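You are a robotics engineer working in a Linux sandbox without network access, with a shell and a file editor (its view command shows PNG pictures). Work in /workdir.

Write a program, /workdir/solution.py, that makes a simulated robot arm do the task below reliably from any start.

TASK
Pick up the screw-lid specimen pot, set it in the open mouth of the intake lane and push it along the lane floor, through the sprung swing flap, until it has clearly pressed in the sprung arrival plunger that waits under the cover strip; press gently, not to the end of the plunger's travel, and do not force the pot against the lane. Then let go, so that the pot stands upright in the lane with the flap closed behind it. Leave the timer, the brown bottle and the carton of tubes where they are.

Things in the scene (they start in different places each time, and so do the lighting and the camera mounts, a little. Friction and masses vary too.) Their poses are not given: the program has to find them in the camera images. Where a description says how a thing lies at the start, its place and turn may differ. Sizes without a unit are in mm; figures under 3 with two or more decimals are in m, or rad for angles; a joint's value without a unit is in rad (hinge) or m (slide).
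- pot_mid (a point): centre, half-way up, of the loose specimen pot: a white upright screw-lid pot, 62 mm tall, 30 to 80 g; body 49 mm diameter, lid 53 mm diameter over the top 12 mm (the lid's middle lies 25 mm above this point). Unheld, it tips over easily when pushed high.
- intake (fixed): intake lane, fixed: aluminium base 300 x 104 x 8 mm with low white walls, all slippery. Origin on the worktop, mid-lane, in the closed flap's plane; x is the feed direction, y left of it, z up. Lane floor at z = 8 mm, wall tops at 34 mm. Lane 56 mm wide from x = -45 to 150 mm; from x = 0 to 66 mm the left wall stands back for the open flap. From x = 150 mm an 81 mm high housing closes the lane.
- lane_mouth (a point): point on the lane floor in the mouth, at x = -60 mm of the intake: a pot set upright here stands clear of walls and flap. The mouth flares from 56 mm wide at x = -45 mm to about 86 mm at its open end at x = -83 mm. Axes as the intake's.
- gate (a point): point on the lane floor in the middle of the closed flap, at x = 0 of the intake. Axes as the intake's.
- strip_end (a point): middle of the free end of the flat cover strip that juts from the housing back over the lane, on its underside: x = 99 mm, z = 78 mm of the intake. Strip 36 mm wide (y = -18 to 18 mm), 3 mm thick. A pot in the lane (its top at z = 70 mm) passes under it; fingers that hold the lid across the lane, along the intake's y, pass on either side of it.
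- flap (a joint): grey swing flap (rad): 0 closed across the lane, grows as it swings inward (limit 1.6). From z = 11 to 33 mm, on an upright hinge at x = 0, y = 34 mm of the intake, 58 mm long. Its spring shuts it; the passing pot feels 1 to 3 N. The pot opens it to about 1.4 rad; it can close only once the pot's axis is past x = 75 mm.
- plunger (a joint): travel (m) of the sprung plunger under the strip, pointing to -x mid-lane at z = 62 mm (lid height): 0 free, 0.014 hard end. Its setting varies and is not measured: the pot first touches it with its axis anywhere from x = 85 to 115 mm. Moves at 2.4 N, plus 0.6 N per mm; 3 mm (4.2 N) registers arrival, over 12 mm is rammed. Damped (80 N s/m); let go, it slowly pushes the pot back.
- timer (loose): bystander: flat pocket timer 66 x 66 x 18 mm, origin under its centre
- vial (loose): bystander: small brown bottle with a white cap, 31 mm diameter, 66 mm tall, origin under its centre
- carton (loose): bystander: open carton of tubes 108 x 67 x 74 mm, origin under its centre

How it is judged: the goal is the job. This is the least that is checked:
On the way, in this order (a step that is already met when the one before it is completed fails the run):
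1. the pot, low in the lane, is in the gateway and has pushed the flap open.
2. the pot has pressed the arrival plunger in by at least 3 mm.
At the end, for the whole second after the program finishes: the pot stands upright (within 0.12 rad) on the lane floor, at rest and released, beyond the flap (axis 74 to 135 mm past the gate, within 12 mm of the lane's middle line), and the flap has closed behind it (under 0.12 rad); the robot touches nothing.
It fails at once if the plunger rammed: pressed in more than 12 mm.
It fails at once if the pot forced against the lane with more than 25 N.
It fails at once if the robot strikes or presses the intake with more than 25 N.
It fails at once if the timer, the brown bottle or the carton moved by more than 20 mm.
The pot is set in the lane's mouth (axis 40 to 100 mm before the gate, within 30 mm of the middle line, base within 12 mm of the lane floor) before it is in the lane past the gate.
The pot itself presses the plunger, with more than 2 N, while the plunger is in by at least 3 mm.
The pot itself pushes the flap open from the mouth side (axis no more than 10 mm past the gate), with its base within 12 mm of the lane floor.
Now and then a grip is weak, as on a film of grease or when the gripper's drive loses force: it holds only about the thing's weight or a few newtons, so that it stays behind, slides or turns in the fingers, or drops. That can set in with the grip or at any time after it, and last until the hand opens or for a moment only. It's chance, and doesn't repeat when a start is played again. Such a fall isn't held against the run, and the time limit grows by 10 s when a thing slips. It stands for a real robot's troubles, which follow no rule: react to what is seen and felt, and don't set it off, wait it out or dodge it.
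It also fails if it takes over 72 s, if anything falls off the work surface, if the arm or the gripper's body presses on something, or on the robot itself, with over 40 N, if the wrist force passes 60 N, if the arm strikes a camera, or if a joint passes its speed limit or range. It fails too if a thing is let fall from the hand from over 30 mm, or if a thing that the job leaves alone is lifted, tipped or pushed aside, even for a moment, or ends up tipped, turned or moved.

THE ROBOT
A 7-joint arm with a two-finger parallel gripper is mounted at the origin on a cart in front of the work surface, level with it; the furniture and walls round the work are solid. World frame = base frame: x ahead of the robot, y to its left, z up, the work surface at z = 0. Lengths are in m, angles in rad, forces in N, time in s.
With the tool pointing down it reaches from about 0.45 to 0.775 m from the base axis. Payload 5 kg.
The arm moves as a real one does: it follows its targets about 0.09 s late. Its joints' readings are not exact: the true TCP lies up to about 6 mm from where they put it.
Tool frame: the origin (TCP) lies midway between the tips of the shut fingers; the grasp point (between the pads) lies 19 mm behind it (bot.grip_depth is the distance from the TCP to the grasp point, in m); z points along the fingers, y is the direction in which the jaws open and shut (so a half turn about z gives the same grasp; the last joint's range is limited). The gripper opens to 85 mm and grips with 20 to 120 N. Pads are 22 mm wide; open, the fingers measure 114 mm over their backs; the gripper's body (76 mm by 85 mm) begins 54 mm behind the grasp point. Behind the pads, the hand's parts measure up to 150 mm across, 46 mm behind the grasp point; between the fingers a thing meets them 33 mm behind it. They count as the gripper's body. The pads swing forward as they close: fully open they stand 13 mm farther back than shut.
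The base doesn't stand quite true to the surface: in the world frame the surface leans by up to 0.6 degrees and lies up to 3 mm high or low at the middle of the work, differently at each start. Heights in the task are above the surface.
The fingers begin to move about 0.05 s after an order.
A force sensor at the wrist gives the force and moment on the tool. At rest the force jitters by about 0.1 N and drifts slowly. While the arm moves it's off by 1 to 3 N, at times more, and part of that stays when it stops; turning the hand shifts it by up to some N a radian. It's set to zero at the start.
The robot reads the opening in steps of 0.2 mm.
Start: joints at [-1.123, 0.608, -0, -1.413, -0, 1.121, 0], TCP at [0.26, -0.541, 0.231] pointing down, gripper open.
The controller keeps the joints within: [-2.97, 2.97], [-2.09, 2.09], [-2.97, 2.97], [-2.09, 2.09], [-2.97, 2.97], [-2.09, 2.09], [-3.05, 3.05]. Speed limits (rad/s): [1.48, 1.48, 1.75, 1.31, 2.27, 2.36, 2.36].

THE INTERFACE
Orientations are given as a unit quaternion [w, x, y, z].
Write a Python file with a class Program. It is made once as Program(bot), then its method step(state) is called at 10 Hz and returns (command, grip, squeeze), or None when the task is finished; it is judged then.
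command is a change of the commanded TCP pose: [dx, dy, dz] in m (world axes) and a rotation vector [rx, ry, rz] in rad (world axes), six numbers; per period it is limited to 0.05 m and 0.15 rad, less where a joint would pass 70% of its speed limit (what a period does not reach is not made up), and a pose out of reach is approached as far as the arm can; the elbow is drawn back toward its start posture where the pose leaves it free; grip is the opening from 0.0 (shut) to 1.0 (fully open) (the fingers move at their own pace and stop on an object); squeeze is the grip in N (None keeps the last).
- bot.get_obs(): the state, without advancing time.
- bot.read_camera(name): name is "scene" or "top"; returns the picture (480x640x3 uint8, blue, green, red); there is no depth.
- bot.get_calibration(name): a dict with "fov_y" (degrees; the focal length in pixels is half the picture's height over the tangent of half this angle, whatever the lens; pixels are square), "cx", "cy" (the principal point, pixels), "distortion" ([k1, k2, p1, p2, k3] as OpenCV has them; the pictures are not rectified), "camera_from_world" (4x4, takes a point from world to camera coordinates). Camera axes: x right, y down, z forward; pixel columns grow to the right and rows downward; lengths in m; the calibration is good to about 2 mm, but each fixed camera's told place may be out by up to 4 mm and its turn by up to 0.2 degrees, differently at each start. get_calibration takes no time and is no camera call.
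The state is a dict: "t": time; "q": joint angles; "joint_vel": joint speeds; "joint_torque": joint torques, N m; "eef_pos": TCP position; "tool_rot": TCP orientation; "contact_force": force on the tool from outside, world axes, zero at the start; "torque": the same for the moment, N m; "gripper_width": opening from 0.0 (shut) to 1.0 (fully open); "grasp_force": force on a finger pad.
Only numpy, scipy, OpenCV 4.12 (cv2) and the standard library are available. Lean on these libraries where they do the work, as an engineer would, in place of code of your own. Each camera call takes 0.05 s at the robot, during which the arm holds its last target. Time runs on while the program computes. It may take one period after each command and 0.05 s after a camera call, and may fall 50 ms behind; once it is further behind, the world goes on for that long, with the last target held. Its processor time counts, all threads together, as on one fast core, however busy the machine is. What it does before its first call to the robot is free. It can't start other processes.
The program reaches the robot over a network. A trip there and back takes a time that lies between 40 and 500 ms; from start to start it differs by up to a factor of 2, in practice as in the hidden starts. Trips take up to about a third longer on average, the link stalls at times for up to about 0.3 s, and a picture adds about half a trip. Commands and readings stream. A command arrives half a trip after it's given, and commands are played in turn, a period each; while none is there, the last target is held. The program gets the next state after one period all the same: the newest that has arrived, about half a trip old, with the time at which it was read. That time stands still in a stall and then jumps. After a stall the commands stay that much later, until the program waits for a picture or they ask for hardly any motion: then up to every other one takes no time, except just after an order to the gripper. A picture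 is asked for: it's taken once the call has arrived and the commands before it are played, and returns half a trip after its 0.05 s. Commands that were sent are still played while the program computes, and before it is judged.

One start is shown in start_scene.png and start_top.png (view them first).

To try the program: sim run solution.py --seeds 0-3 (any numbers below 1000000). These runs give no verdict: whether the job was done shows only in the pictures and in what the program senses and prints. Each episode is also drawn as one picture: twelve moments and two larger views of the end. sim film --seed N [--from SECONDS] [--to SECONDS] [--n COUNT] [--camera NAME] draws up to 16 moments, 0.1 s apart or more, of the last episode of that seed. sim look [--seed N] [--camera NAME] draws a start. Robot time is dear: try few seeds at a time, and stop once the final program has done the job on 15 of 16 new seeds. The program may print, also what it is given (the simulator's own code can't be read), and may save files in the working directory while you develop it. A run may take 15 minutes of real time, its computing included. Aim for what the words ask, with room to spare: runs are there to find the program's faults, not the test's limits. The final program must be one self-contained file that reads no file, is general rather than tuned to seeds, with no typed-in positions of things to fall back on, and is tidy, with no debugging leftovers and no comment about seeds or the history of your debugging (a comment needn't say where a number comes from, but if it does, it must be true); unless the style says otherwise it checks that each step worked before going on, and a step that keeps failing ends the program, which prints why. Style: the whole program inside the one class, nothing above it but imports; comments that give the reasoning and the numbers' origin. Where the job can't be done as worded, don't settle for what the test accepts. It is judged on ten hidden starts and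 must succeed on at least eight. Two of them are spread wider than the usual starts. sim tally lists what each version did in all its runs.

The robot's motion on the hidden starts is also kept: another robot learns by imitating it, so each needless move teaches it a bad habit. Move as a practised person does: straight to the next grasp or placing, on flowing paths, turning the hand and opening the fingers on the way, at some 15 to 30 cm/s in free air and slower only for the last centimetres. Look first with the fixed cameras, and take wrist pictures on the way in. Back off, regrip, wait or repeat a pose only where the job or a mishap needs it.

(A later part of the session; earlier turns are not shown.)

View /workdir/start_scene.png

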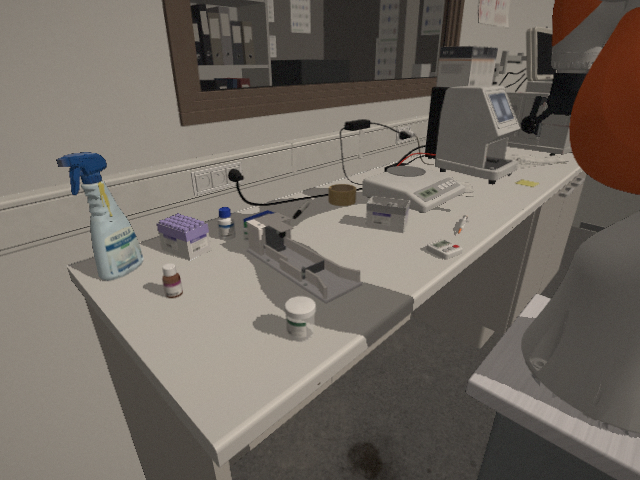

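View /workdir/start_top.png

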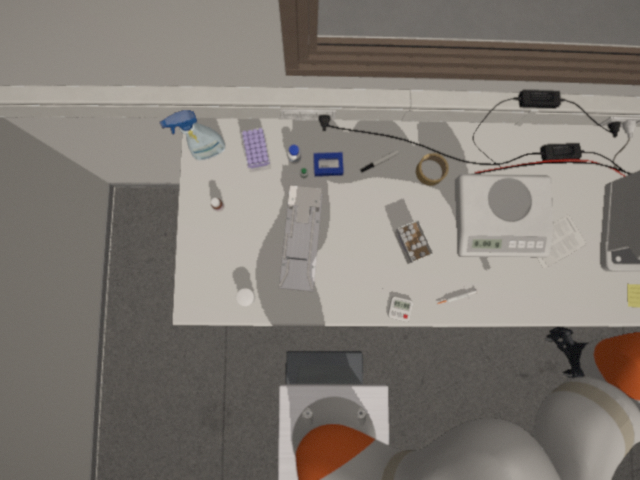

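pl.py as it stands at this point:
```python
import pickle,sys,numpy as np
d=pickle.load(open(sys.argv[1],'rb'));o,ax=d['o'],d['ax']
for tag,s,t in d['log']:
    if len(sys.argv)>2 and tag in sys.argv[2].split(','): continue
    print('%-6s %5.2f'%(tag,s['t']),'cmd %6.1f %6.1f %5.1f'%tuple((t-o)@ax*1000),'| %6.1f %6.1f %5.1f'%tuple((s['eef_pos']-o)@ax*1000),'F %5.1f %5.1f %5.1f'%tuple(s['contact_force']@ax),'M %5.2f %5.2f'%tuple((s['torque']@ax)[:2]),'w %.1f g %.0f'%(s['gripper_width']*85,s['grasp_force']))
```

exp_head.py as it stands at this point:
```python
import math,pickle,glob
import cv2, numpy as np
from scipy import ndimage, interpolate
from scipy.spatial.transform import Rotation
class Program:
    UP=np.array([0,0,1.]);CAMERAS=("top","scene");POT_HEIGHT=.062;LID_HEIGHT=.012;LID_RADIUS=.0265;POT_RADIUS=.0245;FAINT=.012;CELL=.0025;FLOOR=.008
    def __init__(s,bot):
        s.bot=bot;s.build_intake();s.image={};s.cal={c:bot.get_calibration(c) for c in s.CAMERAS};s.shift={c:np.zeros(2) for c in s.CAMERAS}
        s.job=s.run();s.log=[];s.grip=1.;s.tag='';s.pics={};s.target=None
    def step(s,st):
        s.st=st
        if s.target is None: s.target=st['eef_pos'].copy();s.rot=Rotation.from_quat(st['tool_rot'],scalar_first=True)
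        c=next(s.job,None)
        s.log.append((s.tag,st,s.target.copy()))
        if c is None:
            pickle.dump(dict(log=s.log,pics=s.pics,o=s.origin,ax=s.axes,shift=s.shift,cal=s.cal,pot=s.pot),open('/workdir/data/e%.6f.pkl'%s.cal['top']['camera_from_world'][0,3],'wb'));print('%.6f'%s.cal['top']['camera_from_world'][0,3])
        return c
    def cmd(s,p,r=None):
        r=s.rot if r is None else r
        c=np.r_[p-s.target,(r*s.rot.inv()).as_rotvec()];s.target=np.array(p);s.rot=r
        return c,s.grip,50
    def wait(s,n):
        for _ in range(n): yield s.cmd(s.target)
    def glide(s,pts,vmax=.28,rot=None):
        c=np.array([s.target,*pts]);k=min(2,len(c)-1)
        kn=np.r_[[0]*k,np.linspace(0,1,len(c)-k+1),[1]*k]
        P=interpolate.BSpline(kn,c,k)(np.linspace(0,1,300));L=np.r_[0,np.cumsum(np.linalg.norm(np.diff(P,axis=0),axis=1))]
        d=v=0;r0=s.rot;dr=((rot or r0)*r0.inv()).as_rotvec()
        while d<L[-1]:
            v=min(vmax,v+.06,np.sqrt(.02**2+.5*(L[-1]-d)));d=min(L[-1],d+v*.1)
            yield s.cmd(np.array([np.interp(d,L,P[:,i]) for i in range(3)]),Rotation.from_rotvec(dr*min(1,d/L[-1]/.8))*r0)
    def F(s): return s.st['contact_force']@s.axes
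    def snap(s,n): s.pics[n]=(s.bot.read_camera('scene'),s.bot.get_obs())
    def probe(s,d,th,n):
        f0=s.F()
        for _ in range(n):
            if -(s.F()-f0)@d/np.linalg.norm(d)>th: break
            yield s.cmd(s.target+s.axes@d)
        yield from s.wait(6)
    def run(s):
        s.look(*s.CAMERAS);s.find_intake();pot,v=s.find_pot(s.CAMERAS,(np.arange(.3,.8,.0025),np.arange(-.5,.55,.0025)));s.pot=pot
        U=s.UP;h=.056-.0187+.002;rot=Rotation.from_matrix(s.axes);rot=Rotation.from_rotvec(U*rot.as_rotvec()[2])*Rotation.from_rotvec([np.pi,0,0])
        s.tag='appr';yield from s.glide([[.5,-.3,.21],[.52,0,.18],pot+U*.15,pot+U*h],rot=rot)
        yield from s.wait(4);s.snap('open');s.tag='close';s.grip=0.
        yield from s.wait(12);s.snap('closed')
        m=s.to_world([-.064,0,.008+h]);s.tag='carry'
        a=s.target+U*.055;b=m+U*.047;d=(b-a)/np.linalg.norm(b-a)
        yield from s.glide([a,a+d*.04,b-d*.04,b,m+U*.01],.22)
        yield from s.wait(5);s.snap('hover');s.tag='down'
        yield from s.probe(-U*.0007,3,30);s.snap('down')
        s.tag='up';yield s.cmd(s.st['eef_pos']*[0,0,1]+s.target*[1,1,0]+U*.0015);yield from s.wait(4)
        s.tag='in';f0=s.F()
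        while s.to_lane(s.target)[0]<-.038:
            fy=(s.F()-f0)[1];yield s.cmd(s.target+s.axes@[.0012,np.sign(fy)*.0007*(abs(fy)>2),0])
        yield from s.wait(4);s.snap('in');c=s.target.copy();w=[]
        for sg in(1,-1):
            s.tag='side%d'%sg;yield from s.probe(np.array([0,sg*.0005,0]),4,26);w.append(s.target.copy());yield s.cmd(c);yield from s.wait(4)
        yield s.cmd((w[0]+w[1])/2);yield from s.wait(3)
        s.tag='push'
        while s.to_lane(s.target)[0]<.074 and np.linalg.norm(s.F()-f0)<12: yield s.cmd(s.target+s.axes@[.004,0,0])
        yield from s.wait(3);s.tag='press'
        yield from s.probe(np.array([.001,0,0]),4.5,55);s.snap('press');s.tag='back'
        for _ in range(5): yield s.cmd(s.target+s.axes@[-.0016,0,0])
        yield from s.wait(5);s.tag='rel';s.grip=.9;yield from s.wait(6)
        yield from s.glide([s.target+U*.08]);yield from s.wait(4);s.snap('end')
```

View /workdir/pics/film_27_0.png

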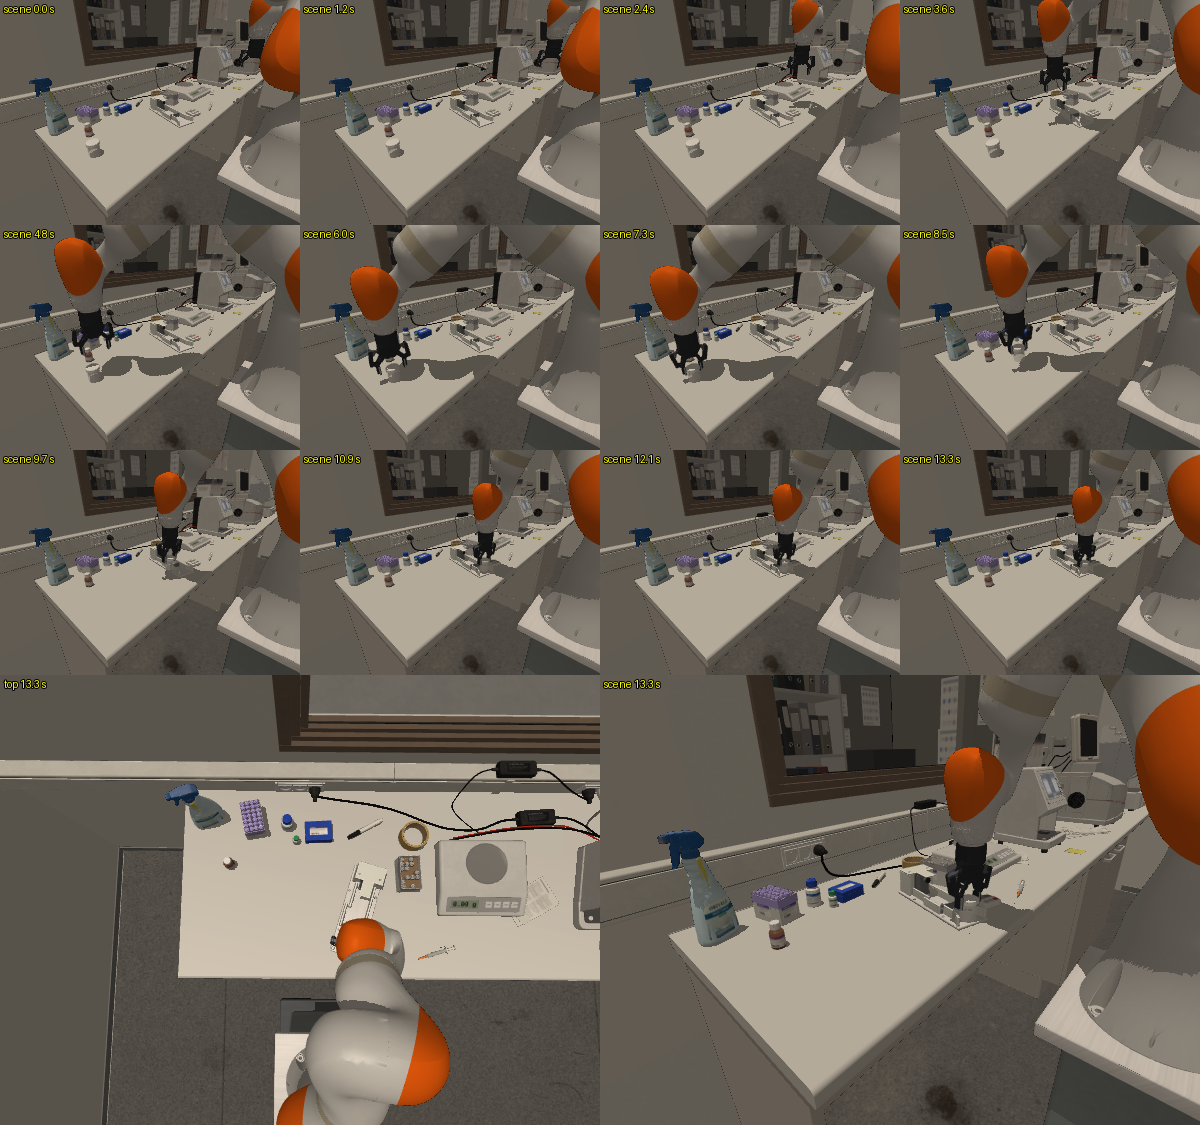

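```bash
cd /workdir; python3 pl.py data/e0.085085.pkl | sed -n 145,159p
python3 - <<'E'
s=open('exp_head.py').read()
s=s.replace("return c,s.grip,50","return c,s.grip,s.sq").replace("s.grip=1.;","s.grip=1.;s.sq=20;").replace("h=.056-.0187+.002","h=.042")
s=s.replace("if c is None:","if c is None or len(s.log)%25==0:").replace(";print('%.6f'%s.cal['top']['camera_from_world'][0,3])","")
s=s.replace("m+U*.01]","m+U*.005]").replace("s.probe(-U*.0007,3,30);s.snap('down')","s.probe(-U*.00015,6,70);s.snap('down')")
s=s.replace("""s.tag='up';yield s.cmd(s.st['eef_pos']*[0,0,1]+s.target*[1,1,0]+U*.0015);yield from s.wait(4)""","""s.tag='up'
        for _ in range(8): yield s.cmd(s.target+U*.0002)
        yield from s.wait(3)""")
s=s.replace("sg*.0005,0]),4,26","sg*.0005,0]),2,26").replace("4.5,55","4,55")
open('exp_head.py','w').write(s)
E
cat exp_head.py vision_part.py > exp.py; mv data/e0.085085.pkl data/old2.pkl; sim run exp.py --seeds 0-1; ls data/e*; python3 pl.py data/e0.078747.pkl appr,carry,in,side1,side-1,rel | cut -c1-105
```

```text
in     16.00 cmd  -41.2   -0.0  37.8 |  -44.8   -0.1  37.8 F  -0.9  -0.9   0.7 M -0.19  0.11 w 52.0 g 10
in     16.11 cmd  -40.0   -0.0  37.8 |  -43.5   -0.1  37.8 F  -1.1  -0.9   0.8 M -0.16  0.09 w 52.0 g 10
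in     16.21 cmd  -38.8   -0.0  37.8 |  -42.3   -0.1  37.8 F  -0.1  -0.9   0.5 M -0.18  0.12 w 52.0 g 10
in     16.31 cmd  -37.6   -0.0  37.8 |  -41.1   -0.1  37.8 F  -0.4  -0.8   0.8 M -0.20  0.10 w 52.0 g 10
in     16.41 cmd  -37.6   -0.0  37.8 |  -39.9   -0.1  37.8 F  -0.3  -1.1   0.4 M -0.21  0.09 w 52.0 g 10
in     16.51 cmd  -37.6   -0.0  37.8 |  -38.7   -0.1  37.8 F  -0.2  -1.1   0.6 M -0.23  0.10 w 52.0 g 10
in     16.61 cmd  -37.6   -0.0  37.8 |  -37.8   -0.1  37.8 F  -0.6  -0.6   0.4 M -0.21  0.06 w 52.0 g 10
in     16.71 cmd  -37.6   -0.0  37.8 |  -37.6   -0.1  37.8 F  -0.5  -0.8   0.4 M -0.19  0.08 w 52.0 g 10
side1  16.79 cmd  -37.6    0.5  37.8 |  -37.6   -0.0  37.8 F  -0.2  -0.6  -0.0 M -0.13  0.05 w 52.0 g 10
side1  17.19 cmd  -37.6    1.0  37.8 |  -37.6   -0.1  37.8 F  -0.4  -0.8   0.1 M -0.14  0.06 w 52.0 g 10
side1  17.28 cmd  -37.6    1.5  37.8 |  -37.6    0.0  37.8 F  -0.4  -1.9   0.1 M -0.34  0.03 w 52.0 g 10
side1  17.39 cmd  -37.6    2.0  37.8 |  -37.6    0.4  37.8 F  -0.2  -2.2   0.1 M -0.46  0.01 w 52.0 g 10
side1  17.49 cmd  -37.6    2.5  37.8 |  -37.6    0.9  37.8 F   0.1  -2.7  -0.3 M -0.54 -0.02 w 52.0 g 10
side1  17.59 cmd  -37.6    3.0  37.8 |  -37.6    1.4  37.8 F   0.4  -2.7  -0.1 M -0.57 -0.02 w 52.0 g 11
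side1  17.69 cmd  -37.6    3.0  37.8 |  -37.6    1.6  37.8 F   0.4  -8.1   1.3 M -1.69 -0.08 w 51.0 g 52
seed 0: ran (36.89 s, 0.33 s of it while the program computed)
  peaks (forces smoothed over 0.04 s; joint_speed as a share of its limit): {'wrist_N': 22.31, 'joint_speed': 0.48}
seed 1: ran (34.34 s, 0.35 s of it while the program computed)
  peaks (forces smoothed over 0.04 s; joint_speed as a share of its limit): {'wrist_N': 18.41, 'joint_speed': 0.4}
seed 0 drawn, picture: /workdir/pics/film_29_0.png
seed 1 drawn, picture: /workdir/pics/film_29_1.png
2 run
data/e0.071626.pkl
data/e0.078747.pkl
close   5.68 cmd  -69.3  470.5  44.6 |  -69.3  470.5  44.6 F  -0.6  -0.4   0.1 M -0.03  0.01 w 85.1 g 0
close   6.09 cmd  -69.3  470.5  44.6 |  -69.3  470.5  44.6 F  -0.5  -0.4  -0.2 M -0.02  0.03 w 85.1 g 0
close   6.19 cmd  -69.3  470.5  44.6 |  -69.3  470.5  44.6 F  -0.7  -0.4  -0.5 M -0.03  0.01 w 85.1 g 0
close   6.28 cmd  -69.3  470.5  44.6 |  -69.3  470.5  44.6 F  -0.7  -0.3  -0.2 M -0.01  0.03 w 76.3 g 0
close   6.39 cmd  -69.3  470.5  44.6 |  -69.3  470.5  44.6 F  -0.6  -0.5  -0.2 M -0.00  0.03 w 60.0 g 0
close   6.48 cmd  -69.3  470.5  44.6 |  -69.2  470.6  44.7 F  -1.6  -1.2   3.9 M -0.21  0.18 w 51.6 g 20
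close   6.58 cmd  -69.3  470.5  44.6 |  -69.2  470.6  44.7 F  -1.2  -0.9   4.3 M -0.18  0.15 w 51.6 g 20
close   6.69 cmd  -69.3  470.5  44.6 |  -69.2  470.6  44.7 F  -1.4  -1.0   4.2 M -0.18  0.14 w 51.6 g 20
close   6.79 cmd  -69.3  470.5  44.6 |  -69.2  470.6  44.7 F  -1.3  -0.9   4.1 M -0.16  0.16 w 51.6 g 20
close   6.89 cmd  -69.3  470.5  44.6 |  -69.2  470.6  44.7 F  -1.2  -1.1   4.4 M -0.16  0.15 w 51.6 g 20
close   6.99 cmd  -69.3  470.5  44.6 |  -69.2  470.6  44.7 F  -1.1  -0.7   4.2 M -0.16  0.14 w 51.6 g 20
close   7.09 cmd  -69.3  470.5  44.6 |  -69.2  470.6  44.7 F  -1.6  -0.8   3.9 M -0.16  0.18 w 51.6 g 20
down   10.88 cmd  -64.0   -0.0  54.8 |  -64.0   -0.0  55.0 F  -0.9  -0.2   0.1 M -0.01  0.02 w 51.6 g 21
down   11.32 cmd  -64.0   -0.0  54.7 |  -64.0   -0.0  55.0 F  -1.0  -0.4  -0.4 M  0.00  0.04 w 51.6 g 21
down   11.43 cmd  -64.0   -0.0  54.5 |  -64.0   -0.0  55.0 F  -0.7  -0.3  -0.2 M -0.01  0.03 w 51.6 g 21
down   11.52 cmd  -64.0   -0.0  54.4 |  -64.0   -0.0  54.9 F  -0.9  -0.3  -0.1 M -0.00  0.05 w 51.6 g 21
down   11.62 cmd  -64.0   -0.0  54.2 |  -64.0   -0.0  54.8 F  -1.0  -0.3  -0.4 M -0.02  0.04 w 51.6 g 21
down   11.72 cmd  -64.0   -0.0  54.1 |  -64.0   -0.0  54.6 F  -0.8  -0.3  -0.0 M -0.00  0.02 w 51.6 g 21
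down   11.82 cmd  -64.0   -0.0  53.9 |  -64.0   -0.0  54.5 F  -0.6  -0.3  -0.5 M -0.01  0.01 w 51.6 g 21
down   11.91 cmd  -64.0   -0.0  53.8 |  -64.0   -0.0  54.3 F  -0.7  -0.4  -0.1 M -0.00  0.01 w 51.6 g 21
down   12.03 cmd  -64.0   -0.0  53.6 |  -64.0   -0.0  54.1 F  -0.7  -0.4  -0.7 M -0.00  0.02 w 51.6 g 21
down   12.12 cmd  -64.0   -0.0  53.5 |  -64.0   -0.0  54.0 F  -0.4  -0.4  -0.3 M -0.01  0.02 w 51.6 g 21
down   12.22 cmd  -64.0   -0.0  53.3 |  -64.0   -0.0  53.9 F  -1.0   0.0  -0.4 M -0.00  0.02 w 51.6 g 21
down   12.32 cmd  -64.0   -0.0  53.2 |  -64.0   -0.0  53.7 F  -0.7  -0.1  -0.6 M  0.01  0.03 w 51.6 g 21
down   12.42 cmd  -64.0   -0.0  53.0 |  -64.0   -0.0  53.6 F  -1.0  -0.2  -0.7 M  0.00  0.02 w 51.6 g 21
down   12.53 cmd  -64.0   -0.0  52.9 |  -64.0   -0.0  53.4 F  -0.8  -0.1  -0.4 M -0.00  0.02 w 51.6 g 21
down   12.62 cmd  -64.0   -0.0  52.7 |  -64.0   -0.0  53.3 F  -0.6  -0.1  -0.3 M -0.02  0.03 w 51.6 g 21
down   12.72 cmd  -64.0   -0.0  52.6 |  -64.0   -0.0  53.1 F  -0.8   0.1  -0.3 M  0.00  0.03 w 51.6 g 21
down   12.82 cmd  -64.0   -0.0  52.4 |  -64.0   -0.0  53.0 F  -0.5   0.1  -0.4 M  0.01  0.02 w 51.6 g 21
down   12.92 cmd  -64.0   -0.0  52.3 |  -64.0   -0.0  52.8 F  -0.7  -0.2  -0.5 M -0.02  0.03 w 51.6 g 21
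down   13.03 cmd  -64.0   -0.0  52.1 |  -64.0   -0.0  52.7 F  -0.5  -0.4  -0.4 M -0.02  0.02 w 51.6 g 21
down   13.12 cmd  -64.0   -0.0  52.0 |  -64.0   -0.0  52.5 F  -0.5  -0.1  -0.3 M  0.01  0.01 w 51.6 g 21
down   13.22 cmd  -64.0   -0.0  51.8 |  -64.0   -0.0  52.4 F  -0.6  -0.5  -0.3 M -0.01  0.02 w 51.6 g 21
down   13.31 cmd  -64.0   -0.0  51.7 |  -64.0   -0.0  52.2 F  -0.5  -0.3  -0.4 M -0.02  0.02 w 51.6 g 21
down   13.42 cmd  -64.0   -0.0  51.5 |  -64.0   -0.0  52.1 F  -0.9  -0.2  -0.3 M -0.02  0.02 w 51.6 g 21
down   13.52 cmd  -64.0   -0.0  51.4 |  -64.0   -0.0  51.9 F  -1.0  -0.0  -0.1 M  0.00  0.02 w 51.6 g 21
down   13.62 cmd  -64.0   -0.0  51.2 |  -64.0   -0.0  51.8 F  -0.9  -0.5  -0.3 M -0.01  0.03 w 51.6 g 21
down   13.72 cmd  -64.0   -0.0  51.1 |  -64.0   -0.0  51.6 F  -1.0  -0.4  -0.3 M -0.01  0.04 w 51.6 g 21
down   13.82 cmd  -64.0   -0.0  50.9 |  -64.0   -0.0  51.5 F  -0.8  -0.3  -0.3 M  0.00  0.03 w 51.6 g 21
down   13.93 cmd  -64.0   -0.0  50.8 |  -64.0   -0.0  51.3 F  -0.7  -0.4   0.0 M -0.01  0.05 w 51.6 g 21
down   14.02 cmd  -64.0   -0.0  50.6 |  -64.0   -0.0  51.2 F  -0.9  -0.2  -0.1 M -0.02  0.03 w 51.6 g 21
down   14.12 cmd  -64.0   -0.0  50.5 |  -64.0   -0.0  51.0 F  -1.0  -0.2  -0.4 M  0.00  0.03 w 51.6 g 21
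down   14.22 cmd  -64.0   -0.0  50.3 |  -64.0   -0.0  50.9 F  -1.0   0.0  -0.2 M  0.00  0.05 w 51.6 g 21
down   14.32 cmd  -64.0   -0.0  50.2 |  -64.0   -0.0  50.7 F  -0.8  -0.1  -0.4 M -0.01  0.03 w 51.6 g 21
down   14.43 cmd  -64.0   -0.0  50.0 |  -64.0   -0.0  50.6 F  -0.9  -0.3  -0.5 M -0.01  0.03 w 51.6 g 21
down   14.51 cmd  -64.0   -0.0  49.9 |  -64.0   -0.0  50.4 F  -0.9  -0.1  -0.0 M -0.01  0.03 w 51.6 g 21
down   14.62 cmd  -64.0   -0.0  49.7 |  -64.0   -0.0  50.3 F  -0.8  -0.6  -0.5 M -0.01  0.03 w 51.6 g 21
down   14.72 cmd  -64.0   -0.0  49.6 |  -64.0   -0.0  50.1 F  -1.0  -0.5  -0.4 M -0.02  0.03 w 51.6 g 21
down   14.82 cmd  -64.0   -0.0  49.4 |  -64.0   -0.0  50.0 F  -0.9  -0.2  -0.4 M -0.01  0.02 w 51.6 g 21
down   14.91 cmd  -64.0   -0.0  49.3 |  -64.0   -0.0  49.8 F  -1.0  -0.4  -0.5 M -0.01  0.03 w 51.6 g 21
down   15.03 cmd  -64.0   -0.0  49.1 |  -64.0   -0.0  49.7 F  -0.9  -0.5  -0.3 M -0.02  0.03 w 51.6 g 21
down   15.12 cmd  -64.0   -0.0  49.0 |  -64.0   -0.0  49.5 F  -1.1  -0.4  -0.3 M -0.01  0.03 w 51.6 g 21
down   15.22 cmd  -64.0   -0.0  48.8 |  -64.0   -0.0  49.4 F  -1.0  -0.4   0.0 M -0.02  0.03 w 51.6 g 21
down   15.32 cmd  -64.0   -0.0  48.7 |  -64.0   -0.0  49.2 F  -0.7  -0.6  -0.3 M -0.01  0.03 w 51.6 g 21
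down   15.43 cmd  -64.0   -0.0  48.5 |  -64.0   -0.0  49.1 F  -0.7  -0.5  -0.2 M  0.00  0.03 w 51.6 g 21
down   15.53 cmd  -64.0   -0.0  48.4 |  -64.0   -0.0  48.9 F  -1.1  -0.7  -0.5 M -0.02  0.03 w 51.6 g 21
down   15.62 cmd  -64.0   -0.0  48.2 |  -64.0   -0.0  48.8 F  -0.6  -0.2  -0.4 M -0.02  0.02 w 51.6 g 21
down   15.72 cmd  -64.0   -0.0  48.1 |  -64.0   -0.0  48.6 F  -0.6  -0.5  -0.4 M -0.00  0.02 w 51.6 g 21
down   15.82 cmd  -64.0   -0.0  47.9 |  -64.0   -0.0  48.5 F  -0.8  -0.4  -0.7 M -0.02  0.03 w 51.6 g 21
down   15.91 cmd  -64.0   -0.0  47.8 |  -64.0   -0.0  48.3 F  -1.0  -0.0  -0.6 M  0.00  0.04 w 51.6 g 21
down   16.02 cmd  -64.0   -0.0  47.6 |  -64.0   -0.0  48.2 F  -0.6  -0.4  -0.3 M -0.02  0.02 w 51.6 g 21
down   16.12 cmd  -64.0   -0.0  47.5 |  -64.0   -0.0  48.0 F  -0.7  -0.1  -0.7 M  0.02  0.02 w 51.6 g 21
down   16.23 cmd  -64.0   -0.0  47.3 |  -64.0   -0.0  47.9 F  -0.7  -0.1  -0.5 M -0.03  0.01 w 51.6 g 21
down   16.32 cmd  -64.0   -0.0  47.2 |  -64.0   -0.0  47.7 F  -1.1  -0.3  -0.3 M  0.01  0.04 w 51.6 g 21
down   16.40 cmd  -64.0   -0.0  47.0 |  -64.0   -0.0  47.6 F  -1.2  -0.5  -0.4 M -0.01  0.05 w 51.6 g 21
down   16.52 cmd  -64.0   -0.0  47.0 |  -64.0    0.0  47.5 F  -2.4   0.3   6.7 M -0.00  0.32 w 51.6 g 21
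down   16.62 cmd  -64.0   -0.0  47.0 |  -64.0    0.0  47.4 F  -3.5  -0.1  13.2 M -0.05  0.60 w 51.6 g 22
down   16.73 cmd  -64.0   -0.0  47.0 |  -64.0    0.0  47.3 F  -4.9  -0.0  19.9 M -0.08  0.92 w 51.6 g 22
down   16.82 cmd  -64.0   -0.0  47.0 |  -64.0    0.0  47.3 F  -5.3  -0.1  21.7 M -0.10  1.01 w 51.6 g 22
down   16.93 cmd  -64.0   -0.0  47.0 |  -64.0    0.0  47.3 F  -5.3  -0.3  21.7 M -0.12  1.00 w 51.6 g 22
down   17.02 cmd  -64.0   -0.0  47.0 |  -64.0    0.0  47.3 F  -5.4  -0.5  21.6 M -0.12  1.01 w 51.6 g 22
up     17.12 cmd  -64.0   -0.0  47.2 |  -64.0    0.0  47.3 F  -5.3  -0.3  21.7 M -0.12  1.00 w 51.6 g 22
up     17.52 cmd  -64.0   -0.0  47.4 |  -64.0    0.0  47.3 F  -5.5  -0.3  21.9 M -0.12  1.02 w 51.6 g 22
up     17.62 cmd  -64.0   -0.0  47.6 |  -64.0    0.0  47.3 F  -5.3  -0.4  21.1 M -0.14  0.98 w 51.6 g 22
up     17.72 cmd  -64.0   -0.0  47.8 |  -64.0    0.0  47.4 F  -4.3   0.1  13.9 M -0.09  0.66 w 51.6 g 22
up     17.82 cmd  -64.0   -0.0  48.0 |  -63.9    0.0  47.5 F  -1.6  -0.1   4.5 M -0.04  0.23 w 51.6 g 21
up     17.93 cmd  -64.0   -0.0  48.2 |  -64.0   -0.0  47.6 F  -1.0   0.0  -0.6 M -0.00  0.05 w 51.6 g 21
up     18.02 cmd  -64.0   -0.0  48.4 |  -64.0   -0.0  47.8 F  -0.7  -0.0  -0.1 M -0.00  0.03 w 51.6 g 21
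up     18.12 cmd  -64.0   -0.0  48.6 |  -64.0   -0.0  48.0 F  -0.8   0.1  -0.3 M -0.00  0.01 w 51.6 g 21
up     18.21 cmd  -64.0   -0.0  48.6 |  -64.0   -0.0  48.1 F  -1.2  -0.1  -0.6 M -0.01  0.02 w 51.6 g 21
up     18.32 cmd  -64.0   -0.0  48.6 |  -64.0   -0.0  48.3 F  -0.6  -0.5  -0.4 M -0.02  0.02 w 51.6 g 21
up     18.43 cmd  -64.0   -0.0  48.6 |  -64.0   -0.0  48.6 F  -0.8  -0.3  -0.2 M -0.02  0.03 w 51.6 g 21
push   26.32 cmd  -33.6    0.2  48.6 |  -37.6    0.2  48.6 F  -0.9  -0.5  -0.5 M -0.02  0.01 w 51.4 g 22
push   26.42 cmd  -29.6    0.2  48.6 |  -37.6    0.2  48.6 F  -0.8  -0.4  -0.5 M -0.01  0.03 w 51.4 g 22
push   26.52 cmd  -25.6    0.2  48.6 |  -37.6    0.2  48.6 F  -1.8  -0.2  -0.4 M -0.02  0.08 w 51.4 g 22
push   26.62 cmd  -21.6    0.2  48.6 |  -35.2    0.2  48.6 F  -1.2  -0.6  -0.5 M -0.02  0.05 w 51.4 g 22
push   26.72 cmd  -17.6    0.2  48.6 |  -31.7    0.2  48.6 F  -0.9  -0.4  -0.6 M -0.00  0.03 w 51.4 g 22
push   26.82 cmd  -13.6    0.2  48.6 |  -27.7    0.2  48.6 F  -1.1  -0.6  -0.2 M -0.02  0.02 w 51.4 g 22
push   26.92 cmd   -9.6    0.2  48.6 |  -23.7    0.2  48.6 F  -1.0  -0.1  -0.7 M -0.03  0.04 w 51.4 g 22
push   26.92 cmd   -5.6    0.2  48.6 |  -23.7    0.2  48.6 F  -1.0  -0.1  -0.7 M -0.03  0.04 w 51.4 g 22
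push   26.92 cmd   -1.6    0.2  48.6 |  -23.7    0.2  48.6 F  -1.0  -0.1  -0.7 M -0.03  0.04 w 51.4 g 22
push   27.23 cmd    2.4    0.2  48.6 |  -13.9    0.2  48.6 F  -2.5  -0.1  -0.3 M -0.04  0.37 w 51.4 g 22
push   27.32 cmd    6.4    0.2  48.6 |  -12.0    0.2  48.6 F  -2.9   0.1   0.3 M -0.08  0.52 w 51.4 g 22
push   27.43 cmd   10.4    0.2  48.6 |   -8.2    0.2  48.6 F  -3.5  -0.7   1.5 M -0.15  0.59 w 51.4 g 22
push   27.52 cmd   14.4    0.2  48.6 |   -4.3    0.2  48.6 F  -3.8  -1.0   2.5 M -0.25  0.70 w 51.4 g 22
push   27.62 cmd   18.4    0.2  48.6 |   -0.6    0.1  48.6 F  -4.4  -1.4   3.0 M -0.36  0.75 w 51.4 g 22
push   27.72 cmd   22.4    0.2  48.6 |    3.4    0.1  48.6 F  -4.3  -2.0   2.9 M -0.49  0.78 w 51.4 g 22
push   27.82 cmd   26.4    0.2  48.6 |    7.7    0.1  48.6 F  -4.3  -2.6   3.1 M -0.58  0.74 w 51.4 g 22
push   27.92 cmd   30.4    0.2  48.6 |   11.4    0.1  48.6 F  -3.6  -3.1   3.1 M -0.63  0.70 w 51.4 g 22
push   28.02 cmd   34.4    0.2  48.6 |   15.4    0.0  48.6 F  -3.5  -2.6   2.6 M -0.66  0.65 w 51.4 g 22
push   28.12 cmd   38.4    0.2  48.6 |   19.8    0.0  48.6 F  -3.0  -2.3   1.9 M -0.67  0.52 w 51.4 g 22
push   28.22 cmd   42.4    0.2  48.6 |   23.5    0.0  48.6 F  -3.2  -2.7   1.0 M -0.68  0.43 w 51.4 g 22
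push   28.32 cmd   46.4    0.2  48.6 |   27.9    0.0  48.6 F  -2.1  -2.7   0.8 M -0.62  0.34 w 51.4 g 22
push   28.42 cmd   50.4    0.2  48.6 |   31.5    0.1  48.6 F  -2.7  -2.7   0.6 M -0.59  0.32 w 51.4 g 22
push   28.42 cmd   54.4    0.2  48.6 |   31.5    0.1  48.6 F  -2.7  -2.7   0.6 M -0.59  0.32 w 51.4 g 22
push   28.42 cmd   58.4    0.2  48.6 |   31.5    0.1  48.6 F  -2.7  -2.7   0.6 M -0.59  0.32 w 51.4 g 22
push   28.72 cmd   62.4    0.2  48.6 |   43.6    0.1  48.6 F  -1.3  -1.7  -0.4 M -0.45  0.20 w 51.4 g 22
push   28.82 cmd   66.4    0.2  48.6 |   46.3    0.1  48.6 F  -2.3  -2.2  -0.9 M -0.43  0.24 w 51.4 g 22
push   28.93 cmd   70.4    0.2  48.6 |   49.9    0.1  48.6 F  -1.3  -2.1  -0.2 M -0.44  0.16 w 51.4 g 22
push   29.02 cmd   74.4    0.2  48.6 |   53.6    0.1  48.6 F  -1.1  -1.4   0.1 M -0.38  0.16 w 51.4 g 22
push   29.11 cmd   74.4    0.2  48.6 |   57.3    0.1  48.6 F  -1.3  -2.1  -0.2 M -0.40  0.13 w 51.4 g 22
push   29.23 cmd   74.4    0.2  48.6 |   62.0    0.1  48.6 F  -1.2  -2.6  -0.7 M -0.39  0.04 w 51.4 g 22
push   29.31 cmd   74.4    0.2  48.6 |   65.3    0.1  48.6 F  -1.1  -2.0  -0.0 M -0.40 -0.00 w 51.4 g 22
press  29.42 cmd   75.4    0.2  48.6 |   69.7    0.1  48.6 F  -0.2  -2.1  -0.0 M -0.39 -0.10 w 51.4 g 22
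press  29.52 cmd   76.4    0.2  48.6 |   73.7    0.1  48.7 F   0.4  -1.5  -0.7 M -0.42 -0.19 w 51.4 g 22
press  29.62 cmd   77.4    0.2  48.6 |   74.4    0.1  48.7 F  -0.1  -1.8  -0.7 M -0.44 -0.22 w 51.4 g 22
press  29.72 cmd   78.4    0.2  48.6 |   74.6    0.1  48.7 F  -0.5  -2.1  -0.6 M -0.45 -0.18 w 51.4 g 22
press  29.82 cmd   79.4    0.2  48.6 |   75.4    0.1  48.7 F  -0.0  -1.6   0.0 M -0.41 -0.23 w 51.4 g 22
press  29.93 cmd   80.4    0.2  48.6 |   76.5    0.1  48.7 F   0.6  -2.0  -0.1 M -0.49 -0.30 w 51.4 g 22
press  30.02 cmd   81.4    0.2  48.6 |   77.6    0.0  48.7 F   1.8  -2.7   1.8 M -0.63 -0.58 w 51.4 g 22
press  30.12 cmd   82.4    0.2  48.6 |   78.3    0.2  48.6 F  -1.1   0.0  -0.2 M  0.01  0.02 w 51.4 g 22
press  30.15 cmd   83.4    0.2  48.6 |   78.6    0.2  48.6 F  -1.0  -0.4  -0.2 M -0.00  0.01 w 51.4 g 22
press  30.15 cmd   84.4    0.2  48.6 |   78.6    0.2  48.6 F  -1.0  -0.4  -0.2 M -0.00  0.01 w 51.4 g 22
press  30.42 cmd   85.4    0.2  48.6 |   81.1    0.2  48.6 F  -0.2  -0.2  -0.5 M -0.00 -0.02 w 51.4 g 22
press  30.52 cmd   86.4    0.2  48.6 |   81.8    0.2  48.6 F  -0.7  -0.4  -0.3 M  0.00  0.03 w 51.4 g 22
press  30.61 cmd   87.4    0.2  48.6 |   82.6    0.2  48.6 F  -0.6  -0.3  -0.4 M -0.01  0.00 w 51.4 g 22
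press  30.73 cmd   88.4    0.2  48.6 |   83.7    0.2  48.6 F  -1.0  -0.2  -0.4 M -0.00  0.03 w 51.4 g 22
press  30.81 cmd   89.4    0.2  48.6 |   84.5    0.2  48.6 F  -1.1  -0.2   0.0 M -0.02  0.01 w 51.4 g 22
press  30.93 cmd   90.4    0.2  48.6 |   85.7    0.2  48.6 F  -1.0  -0.5   0.0 M -0.02  0.06 w 51.4 g 22
press  31.02 cmd   91.4    0.2  48.6 |   86.7    0.2  48.6 F  -0.7  -0.4  -0.6 M -0.01  0.03 w 51.4 g 22
press  31.12 cmd   92.4    0.2  48.6 |   87.6    0.2  48.6 F  -0.8  -0.6  -0.7 M -0.00  0.04 w 51.4 g 22
press  31.23 cmd   93.4    0.2  48.6 |   88.7    0.2  48.6 F  -0.5  -0.2  -0.4 M -0.01  0.00 w 51.4 g 22
press  31.32 cmd   94.4    0.2  48.6 |   89.6    0.2  48.6 F  -3.4  -0.2  -0.4 M -0.01  0.53 w 51.4 g 22
press  31.43 cmd   94.4    0.2  48.6 |   90.4    0.2  48.6 F  -4.4  -0.5   0.7 M -0.01  0.75 w 51.4 g 22
press  31.52 cmd   94.4    0.2  48.6 |   91.4    0.2  48.6 F  -5.2  -0.3   1.0 M -0.02  0.86 w 51.4 g 22
press  31.62 cmd   94.4    0.2  48.6 |   92.2    0.2  48.5 F  -5.9  -0.6   1.9 M -0.03  1.00 w 51.4 g 22
press  31.71 cmd   94.4    0.2  48.6 |   93.1    0.2  48.5 F  -6.5  -0.3   1.8 M -0.03  1.10 w 51.4 g 22
press  31.82 cmd   94.4    0.2  48.6 |   93.8    0.2  48.5 F  -5.9  -0.2   2.4 M -0.03  1.09 w 51.4 g 22
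press  31.82 cmd   94.4    0.2  48.6 |   93.8    0.2  48.5 F  -5.9  -0.2   2.4 M -0.03  1.09 w 51.4 g 22
back   32.02 cmd   92.8    0.2  48.6 |   94.0    0.2  48.5 F  -6.1  -0.2   2.0 M -0.02  1.06 w 51.4 g 22
back   32.51 cmd   91.2    0.2  48.6 |   94.0    0.3  48.5 F  -6.0   0.2   2.0 M  0.04  1.05 w 51.4 g 22
back   32.60 cmd   89.6    0.2  48.6 |   94.0    0.3  48.5 F  -5.7   0.0   2.1 M  0.02  0.99 w 51.4 g 22
back   32.71 cmd   88.0    0.2  48.6 |   93.0    0.3  48.6 F  -3.9   0.6   0.6 M  0.11  0.67 w 51.4 g 22
back   32.79 cmd   86.4    0.2  48.6 |   91.8    0.3  48.6 F  -3.6  -0.2   0.7 M  0.07  0.51 w 51.4 g 22
back   32.91 cmd   86.4    0.2  48.6 |   90.0    0.3  48.6 F  -2.6  -0.0  -0.4 M  0.07  0.35 w 51.4 g 22
back   33.00 cmd   86.4    0.2  48.6 |   88.7    0.2  48.6 F  -0.8  -0.3   0.1 M -0.01  0.02 w 51.4 g 22
back   33.11 cmd   86.4    0.2  48.6 |   87.1    0.2  48.7 F  -1.0  -0.0   0.0 M  0.01  0.03 w 51.4 g 22
back   33.20 cmd   86.4    0.2  48.6 |   86.4    0.2  48.6 F  -0.7  -0.3  -0.3 M -0.02  0.01 w 51.4 g 22
back   33.31 cmd   86.4    0.2  48.6 |   86.4    0.2  48.6 F  -0.5   0.0  -0.5 M  0.01  0.01 w 51.4 g 22
```

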